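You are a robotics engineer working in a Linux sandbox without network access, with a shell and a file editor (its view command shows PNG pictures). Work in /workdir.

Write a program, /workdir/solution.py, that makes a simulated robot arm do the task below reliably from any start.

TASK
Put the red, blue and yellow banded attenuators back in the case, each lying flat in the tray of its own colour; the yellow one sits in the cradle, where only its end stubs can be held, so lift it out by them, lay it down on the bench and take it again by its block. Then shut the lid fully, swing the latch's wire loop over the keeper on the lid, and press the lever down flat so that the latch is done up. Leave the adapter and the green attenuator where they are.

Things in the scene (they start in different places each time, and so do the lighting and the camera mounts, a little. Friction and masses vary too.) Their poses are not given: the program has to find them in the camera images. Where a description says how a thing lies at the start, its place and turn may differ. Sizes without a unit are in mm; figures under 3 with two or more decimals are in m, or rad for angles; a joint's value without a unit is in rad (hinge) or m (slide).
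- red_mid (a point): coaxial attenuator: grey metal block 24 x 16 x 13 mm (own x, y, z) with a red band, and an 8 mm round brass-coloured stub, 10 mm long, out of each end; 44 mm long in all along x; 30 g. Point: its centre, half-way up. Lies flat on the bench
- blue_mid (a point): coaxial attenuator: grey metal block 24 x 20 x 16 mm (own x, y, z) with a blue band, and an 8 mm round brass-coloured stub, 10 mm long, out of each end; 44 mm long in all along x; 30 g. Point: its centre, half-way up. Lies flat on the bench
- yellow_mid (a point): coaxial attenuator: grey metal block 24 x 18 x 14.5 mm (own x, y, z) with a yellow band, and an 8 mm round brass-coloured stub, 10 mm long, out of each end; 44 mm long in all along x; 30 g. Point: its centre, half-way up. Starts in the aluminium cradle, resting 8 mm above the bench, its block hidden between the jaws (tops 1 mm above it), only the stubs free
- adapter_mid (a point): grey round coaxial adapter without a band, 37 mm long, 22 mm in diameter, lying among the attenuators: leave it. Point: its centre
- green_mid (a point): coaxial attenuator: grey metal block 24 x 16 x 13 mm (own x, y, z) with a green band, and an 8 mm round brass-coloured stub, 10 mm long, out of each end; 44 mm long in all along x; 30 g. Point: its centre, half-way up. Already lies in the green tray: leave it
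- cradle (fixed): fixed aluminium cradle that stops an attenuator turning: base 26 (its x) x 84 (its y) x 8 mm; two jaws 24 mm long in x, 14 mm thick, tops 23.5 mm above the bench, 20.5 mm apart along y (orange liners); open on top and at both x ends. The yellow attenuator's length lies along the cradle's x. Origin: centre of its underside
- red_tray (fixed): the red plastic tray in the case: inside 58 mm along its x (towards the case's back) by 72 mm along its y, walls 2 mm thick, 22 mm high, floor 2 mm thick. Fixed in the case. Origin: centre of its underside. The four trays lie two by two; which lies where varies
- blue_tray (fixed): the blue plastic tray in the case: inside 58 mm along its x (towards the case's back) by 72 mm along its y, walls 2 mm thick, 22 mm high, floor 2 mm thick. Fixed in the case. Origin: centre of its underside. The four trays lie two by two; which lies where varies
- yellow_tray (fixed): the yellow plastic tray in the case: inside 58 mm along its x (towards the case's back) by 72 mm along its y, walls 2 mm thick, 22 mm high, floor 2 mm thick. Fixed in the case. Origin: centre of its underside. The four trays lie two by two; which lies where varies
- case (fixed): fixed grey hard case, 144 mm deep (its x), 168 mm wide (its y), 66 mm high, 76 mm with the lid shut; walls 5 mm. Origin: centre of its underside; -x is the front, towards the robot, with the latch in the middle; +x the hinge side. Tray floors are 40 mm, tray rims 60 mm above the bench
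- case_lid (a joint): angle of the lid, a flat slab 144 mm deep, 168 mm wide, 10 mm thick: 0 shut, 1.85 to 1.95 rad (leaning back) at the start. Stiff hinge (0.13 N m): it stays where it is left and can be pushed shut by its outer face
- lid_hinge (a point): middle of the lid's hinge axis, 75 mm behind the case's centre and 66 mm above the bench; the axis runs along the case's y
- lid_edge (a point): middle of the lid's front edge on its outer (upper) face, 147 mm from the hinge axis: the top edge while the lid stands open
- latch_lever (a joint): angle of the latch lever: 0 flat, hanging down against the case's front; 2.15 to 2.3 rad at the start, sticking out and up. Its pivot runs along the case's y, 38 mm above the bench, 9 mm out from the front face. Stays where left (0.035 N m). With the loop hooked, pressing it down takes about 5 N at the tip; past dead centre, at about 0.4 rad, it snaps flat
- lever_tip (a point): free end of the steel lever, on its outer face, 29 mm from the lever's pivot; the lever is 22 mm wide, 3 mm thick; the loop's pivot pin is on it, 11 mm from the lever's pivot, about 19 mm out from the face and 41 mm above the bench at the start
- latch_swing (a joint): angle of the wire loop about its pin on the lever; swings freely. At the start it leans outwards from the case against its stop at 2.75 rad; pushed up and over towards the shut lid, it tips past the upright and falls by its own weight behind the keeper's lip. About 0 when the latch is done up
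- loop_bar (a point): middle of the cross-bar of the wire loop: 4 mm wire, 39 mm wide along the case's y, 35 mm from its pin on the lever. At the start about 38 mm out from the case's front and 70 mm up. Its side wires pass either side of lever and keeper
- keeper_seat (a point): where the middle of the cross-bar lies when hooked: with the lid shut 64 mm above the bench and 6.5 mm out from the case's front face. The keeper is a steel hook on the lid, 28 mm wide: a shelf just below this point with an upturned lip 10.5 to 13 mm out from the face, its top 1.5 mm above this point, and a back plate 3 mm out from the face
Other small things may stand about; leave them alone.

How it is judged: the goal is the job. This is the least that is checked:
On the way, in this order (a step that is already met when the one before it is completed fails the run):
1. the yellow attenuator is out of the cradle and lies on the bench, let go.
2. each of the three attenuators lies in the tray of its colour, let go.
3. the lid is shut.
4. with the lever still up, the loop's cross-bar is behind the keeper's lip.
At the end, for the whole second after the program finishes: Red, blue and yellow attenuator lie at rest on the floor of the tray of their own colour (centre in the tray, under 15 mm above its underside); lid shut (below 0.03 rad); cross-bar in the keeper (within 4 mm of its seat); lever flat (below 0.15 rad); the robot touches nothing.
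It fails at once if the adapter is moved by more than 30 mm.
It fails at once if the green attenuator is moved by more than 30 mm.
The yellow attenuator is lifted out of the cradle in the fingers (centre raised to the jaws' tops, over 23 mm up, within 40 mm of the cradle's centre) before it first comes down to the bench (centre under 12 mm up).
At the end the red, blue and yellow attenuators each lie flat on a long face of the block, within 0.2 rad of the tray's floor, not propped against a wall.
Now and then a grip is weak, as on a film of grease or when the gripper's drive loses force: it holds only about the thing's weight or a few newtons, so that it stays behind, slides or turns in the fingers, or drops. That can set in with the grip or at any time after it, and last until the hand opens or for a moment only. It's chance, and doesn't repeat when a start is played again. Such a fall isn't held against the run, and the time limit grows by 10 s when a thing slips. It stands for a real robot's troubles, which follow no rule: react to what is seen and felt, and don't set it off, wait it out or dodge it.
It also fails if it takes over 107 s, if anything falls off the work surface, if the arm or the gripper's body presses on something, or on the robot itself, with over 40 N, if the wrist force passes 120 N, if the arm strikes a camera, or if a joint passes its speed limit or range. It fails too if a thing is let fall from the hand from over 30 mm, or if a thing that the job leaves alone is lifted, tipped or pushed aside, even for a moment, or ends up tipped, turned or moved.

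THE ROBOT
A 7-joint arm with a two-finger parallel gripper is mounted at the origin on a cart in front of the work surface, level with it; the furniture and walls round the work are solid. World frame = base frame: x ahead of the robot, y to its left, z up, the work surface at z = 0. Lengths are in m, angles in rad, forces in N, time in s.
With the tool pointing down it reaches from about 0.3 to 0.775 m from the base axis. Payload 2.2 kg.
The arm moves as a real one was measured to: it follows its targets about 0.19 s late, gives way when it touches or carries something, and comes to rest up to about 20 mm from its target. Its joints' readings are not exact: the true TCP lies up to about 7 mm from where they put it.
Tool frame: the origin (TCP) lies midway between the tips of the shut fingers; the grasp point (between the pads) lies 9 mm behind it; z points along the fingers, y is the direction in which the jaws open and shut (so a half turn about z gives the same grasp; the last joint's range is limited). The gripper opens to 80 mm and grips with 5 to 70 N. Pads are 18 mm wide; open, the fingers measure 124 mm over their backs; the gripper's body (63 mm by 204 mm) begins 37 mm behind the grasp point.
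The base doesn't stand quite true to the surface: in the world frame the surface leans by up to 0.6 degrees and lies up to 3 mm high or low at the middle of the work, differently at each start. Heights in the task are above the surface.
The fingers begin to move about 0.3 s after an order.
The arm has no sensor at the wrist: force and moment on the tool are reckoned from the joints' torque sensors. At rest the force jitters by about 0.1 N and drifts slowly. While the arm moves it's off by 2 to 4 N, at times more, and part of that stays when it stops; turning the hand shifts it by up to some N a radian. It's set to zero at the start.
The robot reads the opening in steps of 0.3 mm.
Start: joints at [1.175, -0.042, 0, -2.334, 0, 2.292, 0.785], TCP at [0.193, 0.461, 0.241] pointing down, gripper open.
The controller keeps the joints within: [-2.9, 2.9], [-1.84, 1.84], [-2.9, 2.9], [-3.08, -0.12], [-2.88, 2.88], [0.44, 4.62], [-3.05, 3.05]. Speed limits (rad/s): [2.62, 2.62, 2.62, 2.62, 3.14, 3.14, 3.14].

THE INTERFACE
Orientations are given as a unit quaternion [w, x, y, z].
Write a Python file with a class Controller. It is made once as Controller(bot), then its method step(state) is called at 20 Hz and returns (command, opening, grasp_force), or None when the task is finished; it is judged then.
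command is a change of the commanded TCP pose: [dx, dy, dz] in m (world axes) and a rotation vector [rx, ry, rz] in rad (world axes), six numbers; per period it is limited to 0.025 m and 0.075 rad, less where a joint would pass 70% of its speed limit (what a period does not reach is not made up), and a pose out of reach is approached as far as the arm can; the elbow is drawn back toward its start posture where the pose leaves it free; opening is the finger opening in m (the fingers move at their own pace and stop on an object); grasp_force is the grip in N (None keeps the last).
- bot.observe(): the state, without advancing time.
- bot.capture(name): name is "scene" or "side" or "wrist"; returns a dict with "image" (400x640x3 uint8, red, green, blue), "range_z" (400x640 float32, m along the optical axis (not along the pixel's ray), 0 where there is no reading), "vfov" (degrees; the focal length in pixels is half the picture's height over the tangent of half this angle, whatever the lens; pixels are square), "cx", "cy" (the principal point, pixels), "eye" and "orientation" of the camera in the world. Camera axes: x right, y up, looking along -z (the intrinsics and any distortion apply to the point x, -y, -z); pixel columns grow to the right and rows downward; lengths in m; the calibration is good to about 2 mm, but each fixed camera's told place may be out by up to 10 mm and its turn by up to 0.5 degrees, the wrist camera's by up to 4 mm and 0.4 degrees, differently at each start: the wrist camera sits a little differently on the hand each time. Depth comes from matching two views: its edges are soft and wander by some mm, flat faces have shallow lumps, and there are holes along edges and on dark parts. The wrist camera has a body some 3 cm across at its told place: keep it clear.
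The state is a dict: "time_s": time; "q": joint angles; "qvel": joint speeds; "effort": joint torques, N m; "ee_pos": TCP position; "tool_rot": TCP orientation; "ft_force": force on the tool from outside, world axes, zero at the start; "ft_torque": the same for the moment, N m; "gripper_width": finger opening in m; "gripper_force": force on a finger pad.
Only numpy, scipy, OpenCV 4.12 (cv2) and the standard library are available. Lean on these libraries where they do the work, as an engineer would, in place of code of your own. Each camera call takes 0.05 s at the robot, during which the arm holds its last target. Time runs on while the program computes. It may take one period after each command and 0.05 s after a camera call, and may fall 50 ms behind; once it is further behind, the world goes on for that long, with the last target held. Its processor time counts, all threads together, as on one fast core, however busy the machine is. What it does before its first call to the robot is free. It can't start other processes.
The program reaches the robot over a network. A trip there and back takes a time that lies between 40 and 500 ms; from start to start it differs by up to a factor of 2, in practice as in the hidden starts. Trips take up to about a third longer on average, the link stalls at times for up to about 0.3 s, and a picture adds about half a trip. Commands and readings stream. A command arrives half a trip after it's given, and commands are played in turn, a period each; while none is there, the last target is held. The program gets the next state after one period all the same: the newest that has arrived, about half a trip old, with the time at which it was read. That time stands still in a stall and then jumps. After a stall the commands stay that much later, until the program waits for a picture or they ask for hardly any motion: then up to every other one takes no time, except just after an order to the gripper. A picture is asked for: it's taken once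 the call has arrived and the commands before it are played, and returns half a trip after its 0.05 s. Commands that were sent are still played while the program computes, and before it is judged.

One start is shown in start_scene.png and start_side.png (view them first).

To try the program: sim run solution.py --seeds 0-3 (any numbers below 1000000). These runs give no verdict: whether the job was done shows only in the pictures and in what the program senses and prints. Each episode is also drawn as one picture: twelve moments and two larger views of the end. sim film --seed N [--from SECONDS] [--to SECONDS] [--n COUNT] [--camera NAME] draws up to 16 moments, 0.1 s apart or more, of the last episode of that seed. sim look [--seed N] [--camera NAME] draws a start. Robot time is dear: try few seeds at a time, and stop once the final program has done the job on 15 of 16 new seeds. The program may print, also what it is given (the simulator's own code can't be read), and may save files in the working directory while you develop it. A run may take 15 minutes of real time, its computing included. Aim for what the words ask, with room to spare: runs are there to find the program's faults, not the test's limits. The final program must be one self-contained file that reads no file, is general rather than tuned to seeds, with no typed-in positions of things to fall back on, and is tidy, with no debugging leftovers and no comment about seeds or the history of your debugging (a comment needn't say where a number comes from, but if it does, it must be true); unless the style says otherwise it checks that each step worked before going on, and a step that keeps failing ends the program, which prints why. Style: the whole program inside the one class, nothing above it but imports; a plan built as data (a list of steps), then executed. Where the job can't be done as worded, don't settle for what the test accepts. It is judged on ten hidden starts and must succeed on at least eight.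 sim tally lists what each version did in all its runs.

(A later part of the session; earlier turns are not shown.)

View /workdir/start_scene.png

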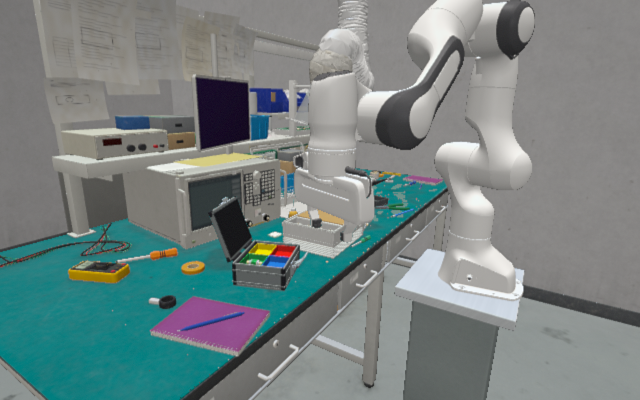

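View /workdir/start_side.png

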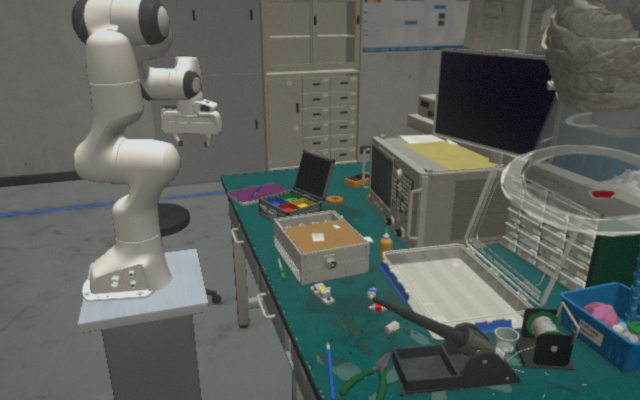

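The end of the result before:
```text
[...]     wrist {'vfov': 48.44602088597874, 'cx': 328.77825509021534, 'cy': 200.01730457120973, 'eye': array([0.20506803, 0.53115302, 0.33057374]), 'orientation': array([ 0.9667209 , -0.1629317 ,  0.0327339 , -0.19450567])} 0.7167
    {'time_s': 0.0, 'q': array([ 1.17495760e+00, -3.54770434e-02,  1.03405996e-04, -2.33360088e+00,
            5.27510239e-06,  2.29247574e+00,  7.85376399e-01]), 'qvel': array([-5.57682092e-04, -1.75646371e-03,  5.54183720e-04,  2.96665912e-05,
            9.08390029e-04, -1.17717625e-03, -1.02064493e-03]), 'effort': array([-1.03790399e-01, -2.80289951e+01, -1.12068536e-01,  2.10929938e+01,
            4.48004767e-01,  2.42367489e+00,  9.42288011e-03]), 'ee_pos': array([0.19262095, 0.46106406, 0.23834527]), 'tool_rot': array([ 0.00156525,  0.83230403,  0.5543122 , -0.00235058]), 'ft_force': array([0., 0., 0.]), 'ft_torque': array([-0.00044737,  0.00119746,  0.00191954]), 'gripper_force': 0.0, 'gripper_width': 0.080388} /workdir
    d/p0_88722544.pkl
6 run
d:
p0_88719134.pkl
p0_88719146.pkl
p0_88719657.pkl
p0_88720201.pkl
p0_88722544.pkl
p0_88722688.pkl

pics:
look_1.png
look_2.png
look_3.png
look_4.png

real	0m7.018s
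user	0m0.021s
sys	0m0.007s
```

```bash
cd /workdir; cat > u.py <<'E'
import numpy as np, cv2, pickle, glob
from scipy.spatial.transform import Rotation as Rot
np.set_printoptions(precision=4,suppress=True,linewidth=160)
def R(q): return Rot.from_quat(np.roll(q,-1)).as_matrix()
def cloud(c):
    f=200/np.tan(np.radians(c['vfov'])/2)
    v,u=np.mgrid[:400,:640]
    d=np.stack([(u-c['cx'])/f,-(v-c['cy'])/f,-np.ones_like(u)],-1)@R(c['orientation']).T
    return c['eye']+d*c['range_z'][...,None], c['range_z']>0
def top(cs,x0=.15,x1=.85,y0=-.6,y1=.7,res=.002):
    H=int((x1-x0)/res);W=int((y1-y0)/res)
    im=np.zeros((H,W,3),np.uint8);hz=np.full((H,W),-1.)
    P=[];C=[]
    for c in cs:
        p,m=cloud(c);P.append(p[m]);C.append(c['image'][m])
    P=np.concatenate(P);C=np.concatenate(C)
    k=(P[:,2]>-.03)&(P[:,2]<.23);P=P[k];C=C[k]
    o=np.argsort(P[:,2]);P=P[o];C=C[o]
    i=((x1-P[:,0])/res).astype(int);j=((y1-P[:,1])/res).astype(int)
    k=(i>=0)&(i<H)&(j>=0)&(j<W)
    im[i[k],j[k]]=C[k][:,::-1];hz[i[k],j[k]]=P[k,2]
    return im,hz
E
cat > a.py <<'E'
from u import *
ims=[]
for f in sorted(glob.glob('d/p0*')):
    d=pickle.load(open(f,'rb'))
    im,hz=top([d['scene'],d['side']],res=.004)
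    im=cv2.resize(im,None,fx=2,fy=2,interpolation=0)
    for x in np.arange(.2,.85,.1): cv2.line(im,(0,int((.85-x)/.002)),(8,int((.85-x)/.002)),(255,255,255))
    for y in np.arange(-.6,.7,.1): cv2.putText(im,'%.1f'%y,(int((.7-y)/.002)-10,345),0,.35,(255,255,255))
    ims.append(im)
    st=d['st'];Rt=R(st['tool_rot']);print(Rt.T@(d['wrist']['eye']-st['ee_pos']));
print(Rt.T@R(d['wrist']['orientation']),Rt)
cv2.imwrite('v.png',np.vstack([np.hstack(ims[i:i+2]) for i in (0,2,4)]))
E
python3 a.py
```

View /workdir/v.png

```text
[ 0.0689 -0.0155 -0.0926]
[ 0.0689 -0.0155 -0.0926]
[ 0.0689 -0.0155 -0.0926]
[ 0.0689 -0.0155 -0.0926]
[ 0.0689 -0.0155 -0.0926]
[ 0.0689 -0.0155 -0.0926]
[[-0.0014  0.9466  0.3224]
 [ 1.      0.0013  0.0004]
 [-0.0001  0.3224 -0.9466]] [[ 0.3855  0.9227 -0.0022]
 [ 0.9227 -0.3855 -0.0052]
 [-0.0056  0.     -1.    ]]
```

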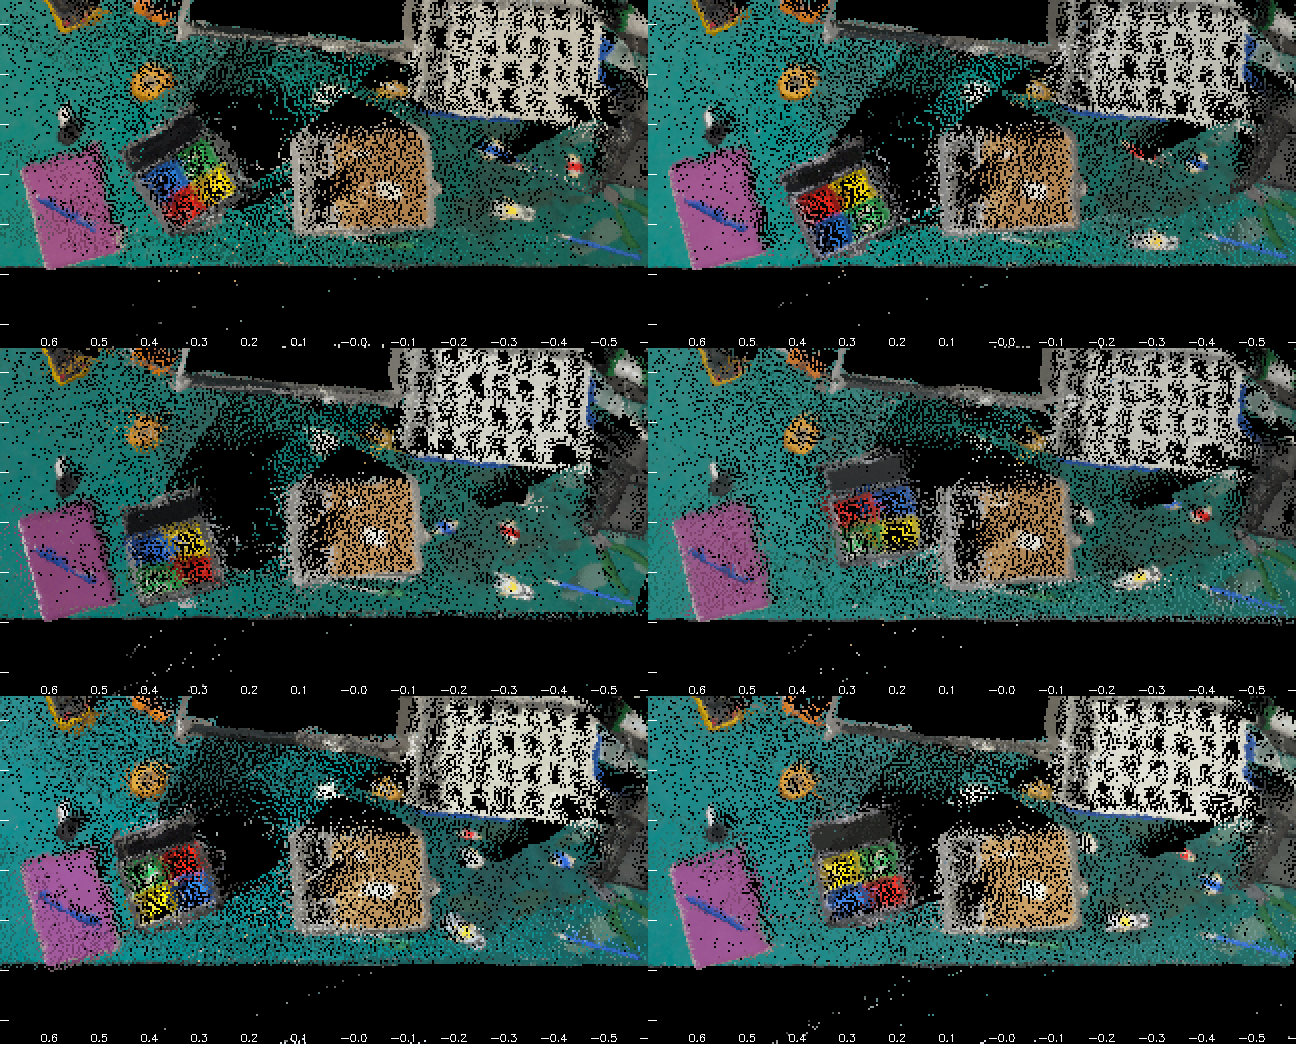

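```bash
cd /workdir; cat > p1.py <<'E'
import numpy as np, pickle, os, time
from scipy.spatial.transform import Rotation as Rot
def down(yaw): return Rot.from_euler('z',yaw)*Rot.from_euler('x',np.pi)
class Controller:
    def __init__(s,bot): s.bot=bot; s.g=None; s.log=[]; s.caps=[]; s.w=.08
    def mv(s,p,r,T,hold=1.):
        p0,r0=s.p.copy(),s.r; n=int(T*20); rv=(r*r0.inv()).as_rotvec()
        for i in range(1,n+1):
            u=i/n;u=u*u*(3-2*u)
            pn=p0+(np.array(p)-p0)*u; rn=Rot.from_rotvec(rv*u)*r0
            c=np.r_[pn-s.p,(rn*s.r.inv()).as_rotvec()]; s.p,s.r=pn,rn
            yield c
        for i in range(int(hold*20)): yield np.zeros(6)
    def cap(s,n='wrist'):
        c=s.bot.capture(n); c['st']=s.bot.observe(); s.caps.append(c)
    def run(s):
        s.cap('scene');s.cap('side');s.cap()
        yield from s.mv([.47,.3,.28],down(.3),1.2); s.cap()
        yield from s.mv([.42,.3,.17],down(.3),1); s.cap()
        yield from s.mv([.42,.3,.26],down(.3),.6,0)
        yield from s.mv([.52,-.3,.30],down(0),2); s.cap()
        s.w=0
        yield from s.mv([.42,-.28,.17],down(0),1); s.cap()
        s.w=.03
        yield from s.mv([.42,-.28,.17],down(-1.2),1.5); s.cap()
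        for d in ([.003,0,0],[.003,0,0],[-.006,0,0],[0,.005,0],[0,-.005,0],[0,0,-.005],[0,0,.005]):
            yield from s.mv(s.p+d,s.r,.1,.7)
    def step(s,st):
        if s.g is None:
            s.p=st['ee_pos'].copy(); s.r=Rot.from_quat(np.roll(st['tool_rot'],-1)); s.g=s.run()
        try: c=next(s.g)
        except StopIteration:
            fn='d/p1_%d.pkl'%(time.time()*1000%1e8); print(fn)
            pickle.dump(dict(log=s.log,caps=s.caps),open(fn,'wb')); return None
        s.log.append((st,s.p.copy(),s.r.as_quat(),s.w))
        return c,s.w,20
E
time sim run p1.py --seeds 0-2; ls pics
cat > a.py <<'E'
from u import *
for k,f in enumerate(sorted(glob.glob('d/p1*'))):
    d=pickle.load(open(f,'rb'))
    ims=[c['image'][...,::-1] for c in d['caps'][2:]]
    cv2.imwrite('v%d.png'%k,np.vstack([np.hstack(ims[i:i+2]) for i in (0,2,4)]))
for i,(st,p,q,w) in enumerate(d['log']):
    if i%3==0: print(i,'%.2f'%st['time_s'],p,((st['ee_pos']-p)*1000).round(1),(Rot.from_matrix(R(st['tool_rot']))*Rot.from_quat(q).inv()).as_rotvec().round(3),st['ft_force'].round(1),w,round(st['gripper_width'],4))
E
python3 a.py
```

View /workdir/v0.png

```text
seed 0: ran (22.22 s)
  peaks (forces smoothed over 0.04 s; joint_speed as a share of its limit): {'wrist_N': 1.83, 'joint_speed': 0.38}
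  printed:
    d/p1_14101251.pkl
seed 1: ran (21.47 s)
  peaks (forces smoothed over 0.04 s; joint_speed as a share of its limit): {'wrist_N': 1.85, 'joint_speed': 0.38}
  printed:
    d/p1_14101203.pkl
seed 2: ran (22.38 s)
  peaks (forces smoothed over 0.04 s; joint_speed as a share of its limit): {'wrist_N': 1.84, 'joint_speed': 0.38}
  printed:
    d/p1_14102027.pkl
seed 0 drawn, picture: /workdir/pics/film_9_0.png
seed 1 drawn, picture: /workdir/pics/film_9_1.png
seed 2 drawn, picture: /workdir/pics/film_9_2.png
3 run
film_9_0.png
film_9_1.png
film_9_2.png
look_1.png
look_2.png
look_3.png
look_4.png
0 0.00 [0.194  0.4603 0.2386] [-1.4  0.8 -0.2] [-0.     0.     0.004] [0. 0. 0.] 0.08 0.0804
3 1.12 [0.2132 0.4491 0.2414] [-20.5  11.9  -3.1] [-0.     0.     0.065] [ 0.2 -0.3  0.1] 0.08 0.0804
6 1.27 [0.2496 0.428  0.2469] [-57.   33.1  -8.6] [-0.001  0.001  0.18 ] [ 0.1 -0.1  0.3] 0.08 0.0804
9 1.41 [0.297  0.4005 0.254 ] [-103.5   60.2  -15.7] [-0.001  0.002  0.327] [-0.6  0.2 -0.3] 0.08 0.0804
12 1.58 [0.3486 0.3705 0.2618] [-135.7   81.6  -23.4] [-0.002  0.003  0.431] [-2.2 -0.4 -0.3] 0.08 0.0801
15 1.74 [0.3981 0.3418 0.2692] [-142.4   88.2  -29.1] [0.002 0.003 0.466] [-0.8 -1.4 -1. ] 0.08 0.0801
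18 1.88 [0.4389 0.3181 0.2753] [-134.3   83.9  -29.5] [ 0.009 -0.003  0.453] [-1.   0.4 -0.3] 0.08 0.0801
21 2.04 [0.4645 0.3032 0.2792] [-107.5   63.5  -22.1] [ 0.015 -0.009  0.371] [-0.8 -3.2 -0.8] 0.08 0.0801
24 2.17 [0.47 0.3  0.28] [-73.5  38.7 -12.1] [ 0.017 -0.015  0.257] [ 0.2 -2.4  0.7] 0.08 0.0801
27 2.33 [0.47 0.3  0.28] [-36.1  13.4  -4. ] [ 0.014 -0.021  0.137] [-1.1 -1.9  1. ] 0.08 0.0801
30 2.48 [0.47 0.3  0.28] [-9.3 -2.2 -1.2] [ 0.006 -0.025  0.056] [ 0.3 -2.  -0.6] 0.08 0.0801
33 2.63 [0.47 0.3  0.28] [ 0.  -5.  -2.5] [ 0.001 -0.025  0.03 ] [ 0.6 -3.2  0. ] 0.08 0.0801
36 2.78 [0.47 0.3  0.28] [ 0.3 -2.4 -3.8] [-0.001 -0.024  0.025] [-0.3 -1.3 -0. ] 0.08 0.0801
39 2.92 [0.47 0.3  0.28] [-0.7 -0.6 -3.8] [-0.001 -0.024  0.025] [-1.  -1.3 -1.2] 0.08 0.0801
42 3.04 [0.47 0.3  0.28] [-0.7 -0.4 -3.6] [-0.    -0.023  0.024] [-1.2 -2.  -1.2] 0.08 0.0801
45 3.58 [0.4686 0.3    0.2769] [ 1.1 -0.7 -0.6] [ 0.001 -0.022  0.023] [-0.1 -2.6  0.4] 0.08 0.0801
48 3.76 [0.4622 0.3    0.2628] [ 7.5 -0.8 13.5] [ 0.001 -0.022  0.023] [-0.4 -2.7  0.5] 0.08 0.0801
51 3.90 [0.4524 0.3    0.2413] [17.3 -0.7 35.1] [ 0.001 -0.022  0.023] [-0.1 -2.8  0.8] 0.08 0.0801
54 4.05 [0.4413 0.3    0.2168] [27.7  0.  58.1] [ 0.    -0.02   0.023] [ 0.5 -2.9  0.9] 0.08 0.0801
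57 4.17 [0.4308 0.3    0.1938] [33.9  0.2 73.9] [-0.008 -0.008  0.022] [-1.2 -1.9  1.4] 0.08 0.0801
60 4.35 [0.423  0.3    0.1767] [31.4  0.9 68.4] [-0.014  0.001  0.023] [-0.5 -1.3  0.8] 0.08 0.0801
63 4.49 [0.42 0.3  0.17] [24.1  1.4 50.5] [-0.017  0.002  0.024] [-1.1 -0.1 -0.7] 0.08 0.0801
66 4.64 [0.42 0.3  0.17] [13.2  1.2 26.3] [-0.019  0.004  0.025] [-0.6 -2.1 -0.5] 0.08 0.0801
69 4.73 [0.42 0.3  0.17] [ 7.9  0.9 14.9] [-0.02   0.004  0.025] [-0.6 -0.9  0.1] 0.08 0.0801
72 4.95 [0.42 0.3  0.17] [ 0.4  0.2 -0.2] [-0.022  0.006  0.026] [-1.3 -1.8 -0.5] 0.08 0.0801
75 5.10 [0.42 0.3  0.17] [ 0.2 -0.2 -1. ] [-0.022  0.006  0.025] [-0.6 -1.3 -0.6] 0.08 0.0801
78 5.25 [0.42 0.3  0.17] [ 0.6 -0.5 -0.9] [-0.021  0.006  0.024] [-1.2 -1.6  0.4] 0.08 0.0801
81 5.39 [0.42 0.3  0.17] [ 0.6 -0.5 -1. ] [-0.02   0.006  0.023] [-1.7 -1.5  0.6] 0.08 0.0801
84 5.56 [0.42   0.3    0.1718] [ 0.5 -0.4 -2.8] [-0.02   0.007  0.024] [-1.9 -1.2  0.9] 0.08 0.0801
87 6.18 [0.42   0.3    0.1933] [  0.4  -0.3 -24.4] [-0.018  0.008  0.023] [-1.6 -1.1  1.2] 0.08 0.0801
90 6.29 [0.42   0.3    0.2261] [  0.4  -0.3 -57.2] [-0.018  0.008  0.023] [-1.4 -1.2  1.2] 0.08 0.0801
93 6.47 [0.42   0.3    0.2533] [  0.7   0.1 -83.2] [-0.017  0.006  0.023] [-2.9 -1.6 -1.2] 0.08 0.0801
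96 6.63 [0.4202 0.2989 0.2601] [  3.    3.6 -74.6] [-0.006 -0.005  0.022] [-1.6 -2.1 -0.6] 0.08 0.0801
99 6.78 [0.4228 0.2832 0.2611] [  1.6  20.9 -46.8] [-0.002 -0.004  0.029] [-1.2 -2.1  0.2] 0.08 0.0801
102 6.93 [0.4281 0.2513 0.2632] [ -4.2  53.  -17.7] [ 0.007 -0.009  0.044] [-1.4 -0.8  1.2] 0.08 0.0801
105 7.08 [0.4356 0.2062 0.2662] [-12.4  95.9  -8.4] [ 0.012 -0.013  0.064] [-2.1 -1.9 -1.1] 0.08 0.0801
108 7.18 [0.4448 0.1511 0.2699] [-19.1 145.3 -10.7] [ 0.011 -0.012  0.079] [-3.1 -0.4  1.3] 0.08 0.0801
111 7.38 [0.4552 0.0888 0.2741] [-19.  176.1 -17.4] [ 0.002 -0.007  0.075] [-1.4  0.  -0.1] 0.08 0.0801
114 7.52 [0.4663 0.0225 0.2785] [-18.6 199.1 -20.5] [-0.003 -0.006  0.083] [-0.5 -1.  -0.5] 0.08 0.0801
117 7.67 [ 0.4775 -0.0449  0.283 ] [-17.6 204.4 -19.6] [-0.005 -0.006  0.086] [-1.  -1.7 -0.9] 0.08 0.0801
120 7.83 [ 0.4884 -0.1102  0.2873] [-18.9 203.8 -17.7] [-0.004 -0.008  0.087] [-0.8 -1.6  0.7] 0.08 0.0801
123 7.93 [ 0.4984 -0.1704  0.2914] [-23.3 214.6 -17.6] [-0.002 -0.011  0.093] [-1.2 -1.8  1.2] 0.08 0.0801
126 8.10 [ 0.5071 -0.2225  0.2948] [-27.8 191.3 -17.4] [ 0.004 -0.018  0.082] [-1.4 -2.4 -0.5] 0.08 0.0801
129 8.28 [ 0.5139 -0.2635  0.2976] [-30.9 155.8 -11.1] [-0.001 -0.028  0.069] [-0.8 -1.1  0.8] 0.08 0.0801
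132 8.41 [ 0.5184 -0.2904  0.2994] [-30.5 129.6  -6.4] [-0.005 -0.032  0.056] [-0.6 -2.  -0.2] 0.08 0.0801
135 8.58 [ 0.52 -0.3   0.3 ] [-23.6  79.6  -2.2] [-0.007 -0.032  0.03 ] [-2.3 -1.7 -1.2] 0.08 0.0801
138 8.72 [ 0.52 -0.3   0.3 ] [-16.3  41.4  -1. ] [-0.011 -0.027  0.01 ] [-1.  -1.6 -0.5] 0.08 0.0801
141 8.88 [ 0.52 -0.3   0.3 ] [-10.1  12.2  -1.5] [-0.017 -0.02  -0.005] [-0.4 -1.7 -0.6] 0.08 0.0801
144 9.03 [ 0.52 -0.3   0.3 ] [-5.1 -0.8 -3.3] [-0.021 -0.012 -0.012] [-3.  -2.3 -1.3] 0.08 0.0801
147 9.18 [ 0.52 -0.3   0.3 ] [-1.7 -0.6 -4.3] [-0.02  -0.011 -0.008] [-2.  -2.7 -0.3] 0.08 0.0801
150 9.32 [ 0.52 -0.3   0.3 ] [-0.   1.  -4.1] [-0.017 -0.012 -0.005] [-2.3 -1.9 -0.3] 0.08 0.0801
153 9.47 [ 0.52 -0.3   0.3 ] [ 0.6  1.1 -4.1] [-0.014 -0.014 -0.005] [-2.4 -2.1  0.4] 0.08 0.0801
156 9.62 [ 0.5193 -0.2999  0.2991] [ 1.6  0.7 -3.5] [-0.011 -0.016 -0.005] [-2.9 -1.9  0.8] 0 0.0801
159 10.16 [ 0.5096 -0.2979  0.2865] [12.3 -1.   8.4] [-0.003 -0.02  -0.004] [-2.  -2.1 -1.1] 0 0.0801
162 10.28 [ 0.4918 -0.2944  0.2634] [30.1 -4.5 31.6] [-0.003 -0.02  -0.004] [-2.  -2.1 -1.1] 0 0.0801
165 10.45 [ 0.47  -0.29   0.235] [51.8 -8.8 59.6] [-0.002 -0.019 -0.004] [-1.6 -2.1 -0.5] 0 0.0801
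168 10.62 [ 0.4482 -0.2856  0.2066] [ 66.2 -12.9  78. ] [ 0.005 -0.002 -0.006] [-0.9 -0.7  0.9] 0 0.0746
171 10.72 [ 0.4304 -0.2821  0.1835] [ 75.3 -16.6  85.9] [ 0.007  0.007 -0.01 ] [-0.9 -1.2  0.5] 0 0.065
174 10.88 [ 0.4207 -0.2801  0.1709] [ 64.2 -17.1  64.3] [ 0.006  0.015 -0.018] [-1.5 -2.8 -0.1] 0 0.0485
177 11.06 [ 0.42 -0.28  0.17] [ 38.6 -12.5  29.6] [ 0.007  0.019 -0.02 ] [-1.6 -1.8 -1.2] 0 0.0311
180 11.19 [ 0.42 -0.28  0.17] [20.7 -8.1  8.4] [ 0.008  0.02  -0.02 ] [-3.3 -2.5 -0.3] 0 0.0177
183 11.36 [ 0.42 -0.28  0.17] [ 6.9 -3.6 -6.3] [ 0.011  0.021 -0.02 ] [-2.9 -1.1 -1. ] 0 0.0021
186 11.51 [ 0.42 -0.28  0.17] [ 4.5 -1.5 -7.6] [ 0.012  0.019 -0.018] [-1.5 -2.5 -0.6] 0 0.0005
189 11.66 [ 0.42 -0.28  0.17] [ 5.3 -1.  -5.3] [ 0.012  0.015 -0.016] [-1.4 -2.1 -0.3] 0 0.0005
192 11.79 [ 0.42 -0.28  0.17] [ 5.4 -0.9 -4.4] [ 0.012  0.013 -0.015] [-0.4 -2.1  0.7] 0 0.0005
195 11.97 [ 0.42 -0.28  0.17] [ 5.2 -1.  -4.5] [ 0.012  0.013 -0.014] [-0.6 -2.1  0.7] 0 0.0005
198 12.46 [ 0.42 -0.28  0.17] [ 5.  -1.  -4.9] [0.014 0.013 0.022] [-0.5 -2.3  0.2] 0.03 0.0005
201 12.62 [ 0.42 -0.28  0.17] [ 5.  -1.1 -4.9] [0.015 0.012 0.113] [-0.7 -2.3 -0.1] 0.03 0.0005
204 12.78 [ 0.42 -0.28  0.17] [ 5.  -1.1 -4.9] [0.016 0.011 0.247] [-0.8 -1.9  0. ] 0.03 0.0005
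207 12.93 [ 0.42 -0.28  0.17] [ 4.4 -2.  -4.9] [0.017 0.01  0.378] [-1.6 -2.6  0.1] 0.03 0.0039
210 13.06 [ 0.42 -0.28  0.17] [ 4.1 -2.3 -4.9] [0.018 0.008 0.482] [-1.2 -1.9 -0.8] 0.03 0.0154
213 13.20 [ 0.42 -0.28  0.17] [ 4.4 -2.  -4.8] [0.018 0.008 0.541] [-3.2 -1.1 -1.1] 0.03 0.0279
216 13.39 [ 0.42 -0.28  0.17] [ 4.5 -1.7 -4.8] [0.017 0.009 0.514] [-3.1 -1.8 -0.2] 0.03 0.03
219 13.50 [ 0.42 -0.28  0.17] [ 4.5 -1.8 -4.8] [0.016 0.01  0.524] [-3.  -1.4  0.3] 0.03 0.03
222 13.68 [ 0.42 -0.28  0.17] [ 4.3 -2.  -4.8] [0.014 0.012 0.412] [-2.4 -0.4 -0.4] 0.03 0.03
225 13.83 [ 0.42 -0.28  0.17] [ 4.3 -2.  -4.9] [0.013 0.013 0.298] [-2.8 -1.2 -1. ] 0.03 0.03
228 13.96 [ 0.42 -0.28  0.17] [ 4.2 -2.1 -4.9] [0.012 0.015 0.185] [-3.8  0.2 -1. ] 0.03 0.03
231 14.12 [ 0.42 -0.28  0.17] [ 4.3 -1.8 -5. ] [0.011 0.016 0.079] [-3.6  0.1 -0.9] 0.03 0.03
234 14.28 [ 0.42 -0.28  0.17] [ 4.4 -1.5 -5.1] [0.011 0.016 0.029] [-4.  -0.2 -0.8] 0.03 0.03
237 14.41 [ 0.42 -0.28  0.17] [ 4.3 -1.6 -5.1] [0.011 0.016 0.019] [-3.1  0.2  0.6] 0.03 0.03
240 14.57 [ 0.42 -0.28  0.17] [ 4.1 -1.8 -5.2] [0.012 0.015 0.015] [-3.2  0.2  0.1] 0.03 0.03
243 14.74 [ 0.42 -0.28  0.17] [ 4.1 -1.9 -5.3] [0.012 0.015 0.015] [-2.8  0.3 -0.2] 0.03 0.03
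246 14.88 [ 0.4215 -0.28    0.17  ] [ 2.6 -1.8 -5.3] [0.012 0.015 0.014] [-3.1  0.1 -0.2] 0.03 0.03
249 15.39 [ 0.423 -0.28   0.17 ] [ 1.1 -1.8 -5.5] [0.013 0.015 0.014] [-3.2  0.6  0.2] 0.03 0.03
252 15.55 [ 0.423 -0.28   0.17 ] [ 1.1 -1.8 -5.4] [0.013 0.015 0.014] [-3.3  0.8  0.6] 0.03 0.03
255 15.69 [ 0.423 -0.28   0.17 ] [ 1.5 -1.1 -5.5] [0.013 0.015 0.014] [-3.3 -0.3  0.1] 0.03 0.03
258 15.83 [ 0.423 -0.28   0.17 ] [ 2.1 -0.2 -5.5] [0.013 0.015 0.015] [-3.9  0.8 -0.6] 0.03 0.03
261 16.00 [ 0.423 -0.28   0.17 ] [ 2.2 -0.  -5.5] [0.014 0.015 0.015] [-4.2  0.8  0.7] 0.03 0.03
264 16.16 [ 0.426 -0.28   0.17 ] [-0.9 -0.2 -5.6] [0.014 0.015 0.015] [-4.1  0.7  0.6] 0.03 0.03
267 16.30 [ 0.426 -0.28   0.17 ] [-1.  -0.3 -5.6] [0.014 0.015 0.014] [-3.5  0.4  0.5] 0.03 0.03
270 16.45 [ 0.426 -0.28   0.17 ] [-0.9 -0.1 -5.6] [0.014 0.015 0.014] [-3.2  0.7  0.2] 0.03 0.03
273 16.58 [ 0.426 -0.28   0.17 ] [-0.3  0.8 -5.6] [0.014 0.015 0.014] [-3.9  0.7  0.4] 0.03 0.03
276 16.75 [ 0.426 -0.28   0.17 ] [ 0.1  1.5 -5.7] [0.014 0.015 0.015] [-3.6 -0.8 -0.3] 0.03 0.03
279 16.79 [ 0.42 -0.28  0.17] [ 6.1  1.5 -5.7] [0.014 0.015 0.015] [-3.6 -0.9 -0.5] 0.03 0.03
282 17.07 [ 0.42 -0.28  0.17] [ 5.9  1.2 -5.7] [0.015 0.015 0.015] [-3.6 -1.  -0.8] 0.03 0.03
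285 17.19 [ 0.42 -0.28  0.17] [ 5.9  1.2 -5.7] [0.015 0.015 0.015] [-3.8 -0.9 -0.7] 0.03 0.03
288 17.34 [ 0.42 -0.28  0.17] [ 5.8  1.  -5.7] [0.015 0.015 0.014] [-4.  -0.2 -0.2] 0.03 0.03
291 17.51 [ 0.42 -0.28  0.17] [ 4.5 -1.1 -5.6] [0.014 0.015 0.011] [-2.7 -0.6 -1.1] 0.03 0.03
294 17.64 [ 0.42   -0.2775  0.17  ] [ 4.  -4.4 -5.4] [0.013 0.015 0.01 ] [-3.1 -0.7 -0.6] 0.03 0.03
297 17.81 [ 0.42  -0.275  0.17 ] [ 4.2 -6.6 -5.4] [0.014 0.015 0.01 ] [-3.8 -0.2 -0.1] 0.03 0.03
300 17.96 [ 0.42  -0.275  0.17 ] [ 4.3 -6.4 -5.4] [0.014 0.015 0.011] [-3.6 -0.5 -0.3] 0.03 0.03
303 18.10 [ 0.42  -0.275  0.17 ] [ 4.3 -6.4 -5.4] [0.014 0.015 0.011] [-3.5 -0.6 -0.2] 0.03 0.03
306 18.26 [ 0.42  -0.275  0.17 ] [ 4.5 -3.6 -5.6] [0.015 0.016 0.013] [-3.1  0.8  0.8] 0.03 0.03
309 18.40 [ 0.42  -0.275  0.17 ] [ 4.7 -1.5 -5.4] [0.015 0.016 0.014] [-4.   0.3  0.2] 0.03 0.03
312 18.56 [ 0.42 -0.28  0.17] [ 4.5  3.7 -5.1] [0.015 0.015 0.015] [-4.1  0.1 -0.2] 0.03 0.03
315 18.70 [ 0.42 -0.28  0.17] [ 4.3  3.5 -5.1] [0.015 0.015 0.014] [-3.7 -0.4  0.1] 0.03 0.03
318 18.87 [ 0.42 -0.28  0.17] [ 4.2  3.4 -5.1] [0.015 0.015 0.014] [-3.6  0.3 -0. ] 0.03 0.03
321 18.97 [ 0.42 -0.28  0.17] [ 3.9  2.8 -5.1] [0.015 0.016 0.013] [-3.8  1.1 -0.3] 0.03 0.03
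324 19.14 [ 0.42 -0.28  0.17] [ 2.2  0.4 -5.1] [0.015 0.016 0.008] [-3.5  0.2 -0.6] 0.03 0.03
327 19.31 [ 0.42  -0.28   0.165] [ 1.8 -0.2 -0.1] [0.015 0.016 0.007] [-3.2  0.6 -0.1] 0.03 0.03
330 19.45 [ 0.42  -0.28   0.165] [ 2.1  0.1 -0.1] [0.015 0.016 0.008] [-2.6  0.4 -0.7] 0.03 0.03
333 19.59 [ 0.42  -0.28   0.165] [ 2.2  0.3 -0.1] [0.015 0.016 0.008] [-3.7  0.3 -0.6] 0.03 0.03
336 19.76 [ 0.42  -0.28   0.165] [ 2.2  0.2 -0.1] [0.014 0.015 0.008] [-2.8  0.  -0.3] 0.03 0.03
339 19.91 [ 0.42  -0.28   0.165] [ 2.   0.2 -0.6] [0.014 0.014 0.008] [-3.   0.4 -1.2] 0.03 0.03
342 20.06 [ 0.42   -0.28    0.1675] [ 1.8  0.4 -3.4] [0.014 0.014 0.008] [-3.2  0.3 -1.4] 0.03 0.03
345 20.21 [ 0.42 -0.28  0.17] [ 1.9  0.4 -5.9] [0.014 0.014 0.008] [-3.4  0.2 -1.5] 0.03 0.03
348 20.33 [ 0.42 -0.28  0.17] [ 1.8  0.4 -5.9] [0.014 0.014 0.008] [-3.3  0.2 -1.5] 0.03 0.03
351 20.50 [ 0.42 -0.28  0.17] [ 1.9  0.4 -5.9] [0.014 0.014 0.009] [-3.3  0.2 -1.6] 0.03 0.03
354 20.65 [ 0.42 -0.28  0.17] [ 1.8  0.4 -5.9] [0.014 0.014 0.009] [-3.3  0.2 -1.7] 0.03 0.03
357 20.80 [ 0.42 -0.28  0.17] [ 1.9  0.4 -5.9] [0.014 0.014 0.009] [-3.4 -0.  -1.6] 0.03 0.03

real	0m22.754s
user	0m0.031s
sys	0m0.014s
```

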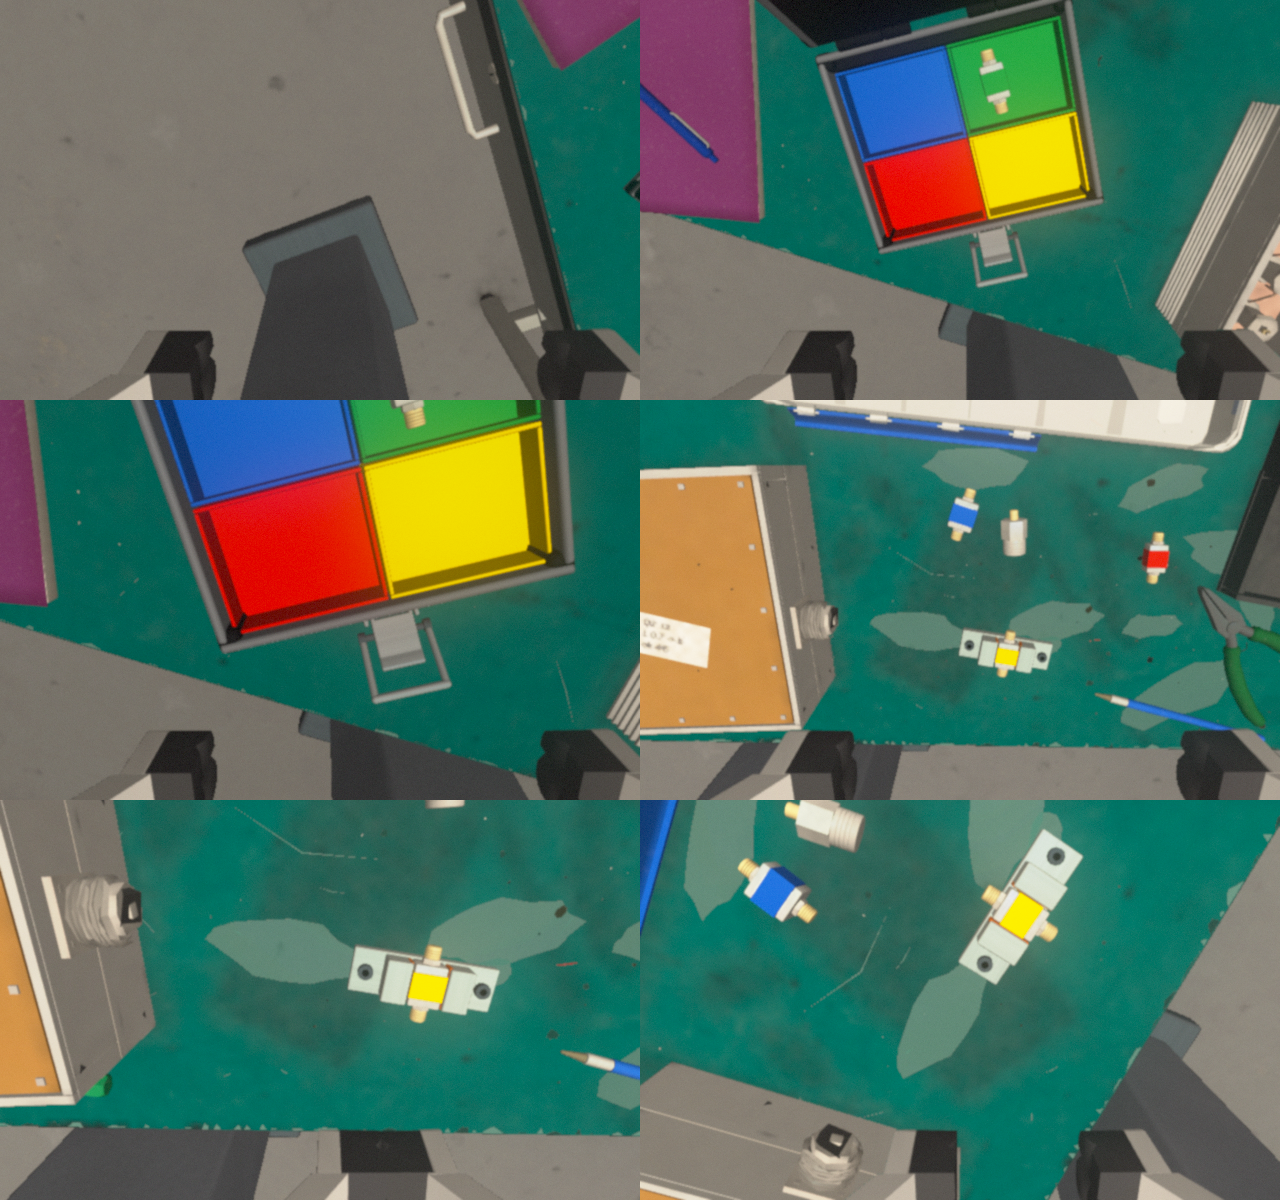

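View /workdir/v1.png

```bash
cd /workdir; cat > a.py <<'E'
from u import *
fs=sorted(glob.glob('d/p1*'))
d=pickle.load(open(fs[2],'rb'))
ims=[]
for i,(lo,hi) in zip((3,4,5,6),((-.01,.09),(-.01,.09),(-.01,.11),(-.01,.03))):
    c=d['caps'][i];p,m=cloud(c)
    v=cv2.applyColorMap(np.clip((p[...,2]-lo)/(hi-lo)*255,0,255).astype(np.uint8),cv2.COLORMAP_TURBO);v[~m]=0
    ims.append(np.hstack([c['image'][...,::-1],v]))
cv2.imwrite('v.png',np.vstack(ims))
ims=[]
for f in sorted(glob.glob('d/p0*')):
    c=pickle.load(open(f,'rb'))['wrist']
    v=cv2.applyColorMap(np.clip((c['range_z']-.07)/.05*255,0,255).astype(np.uint8),cv2.COLORMAP_TURBO);v[c['range_z']==0]=0
    ims.append(np.hstack([c['image'][290:,:,::-1],v[290:]]))
cv2.imwrite('w.png',np.vstack(ims))
E
python3 a.py
```

View /workdir/v.png

View /workdir/w.png

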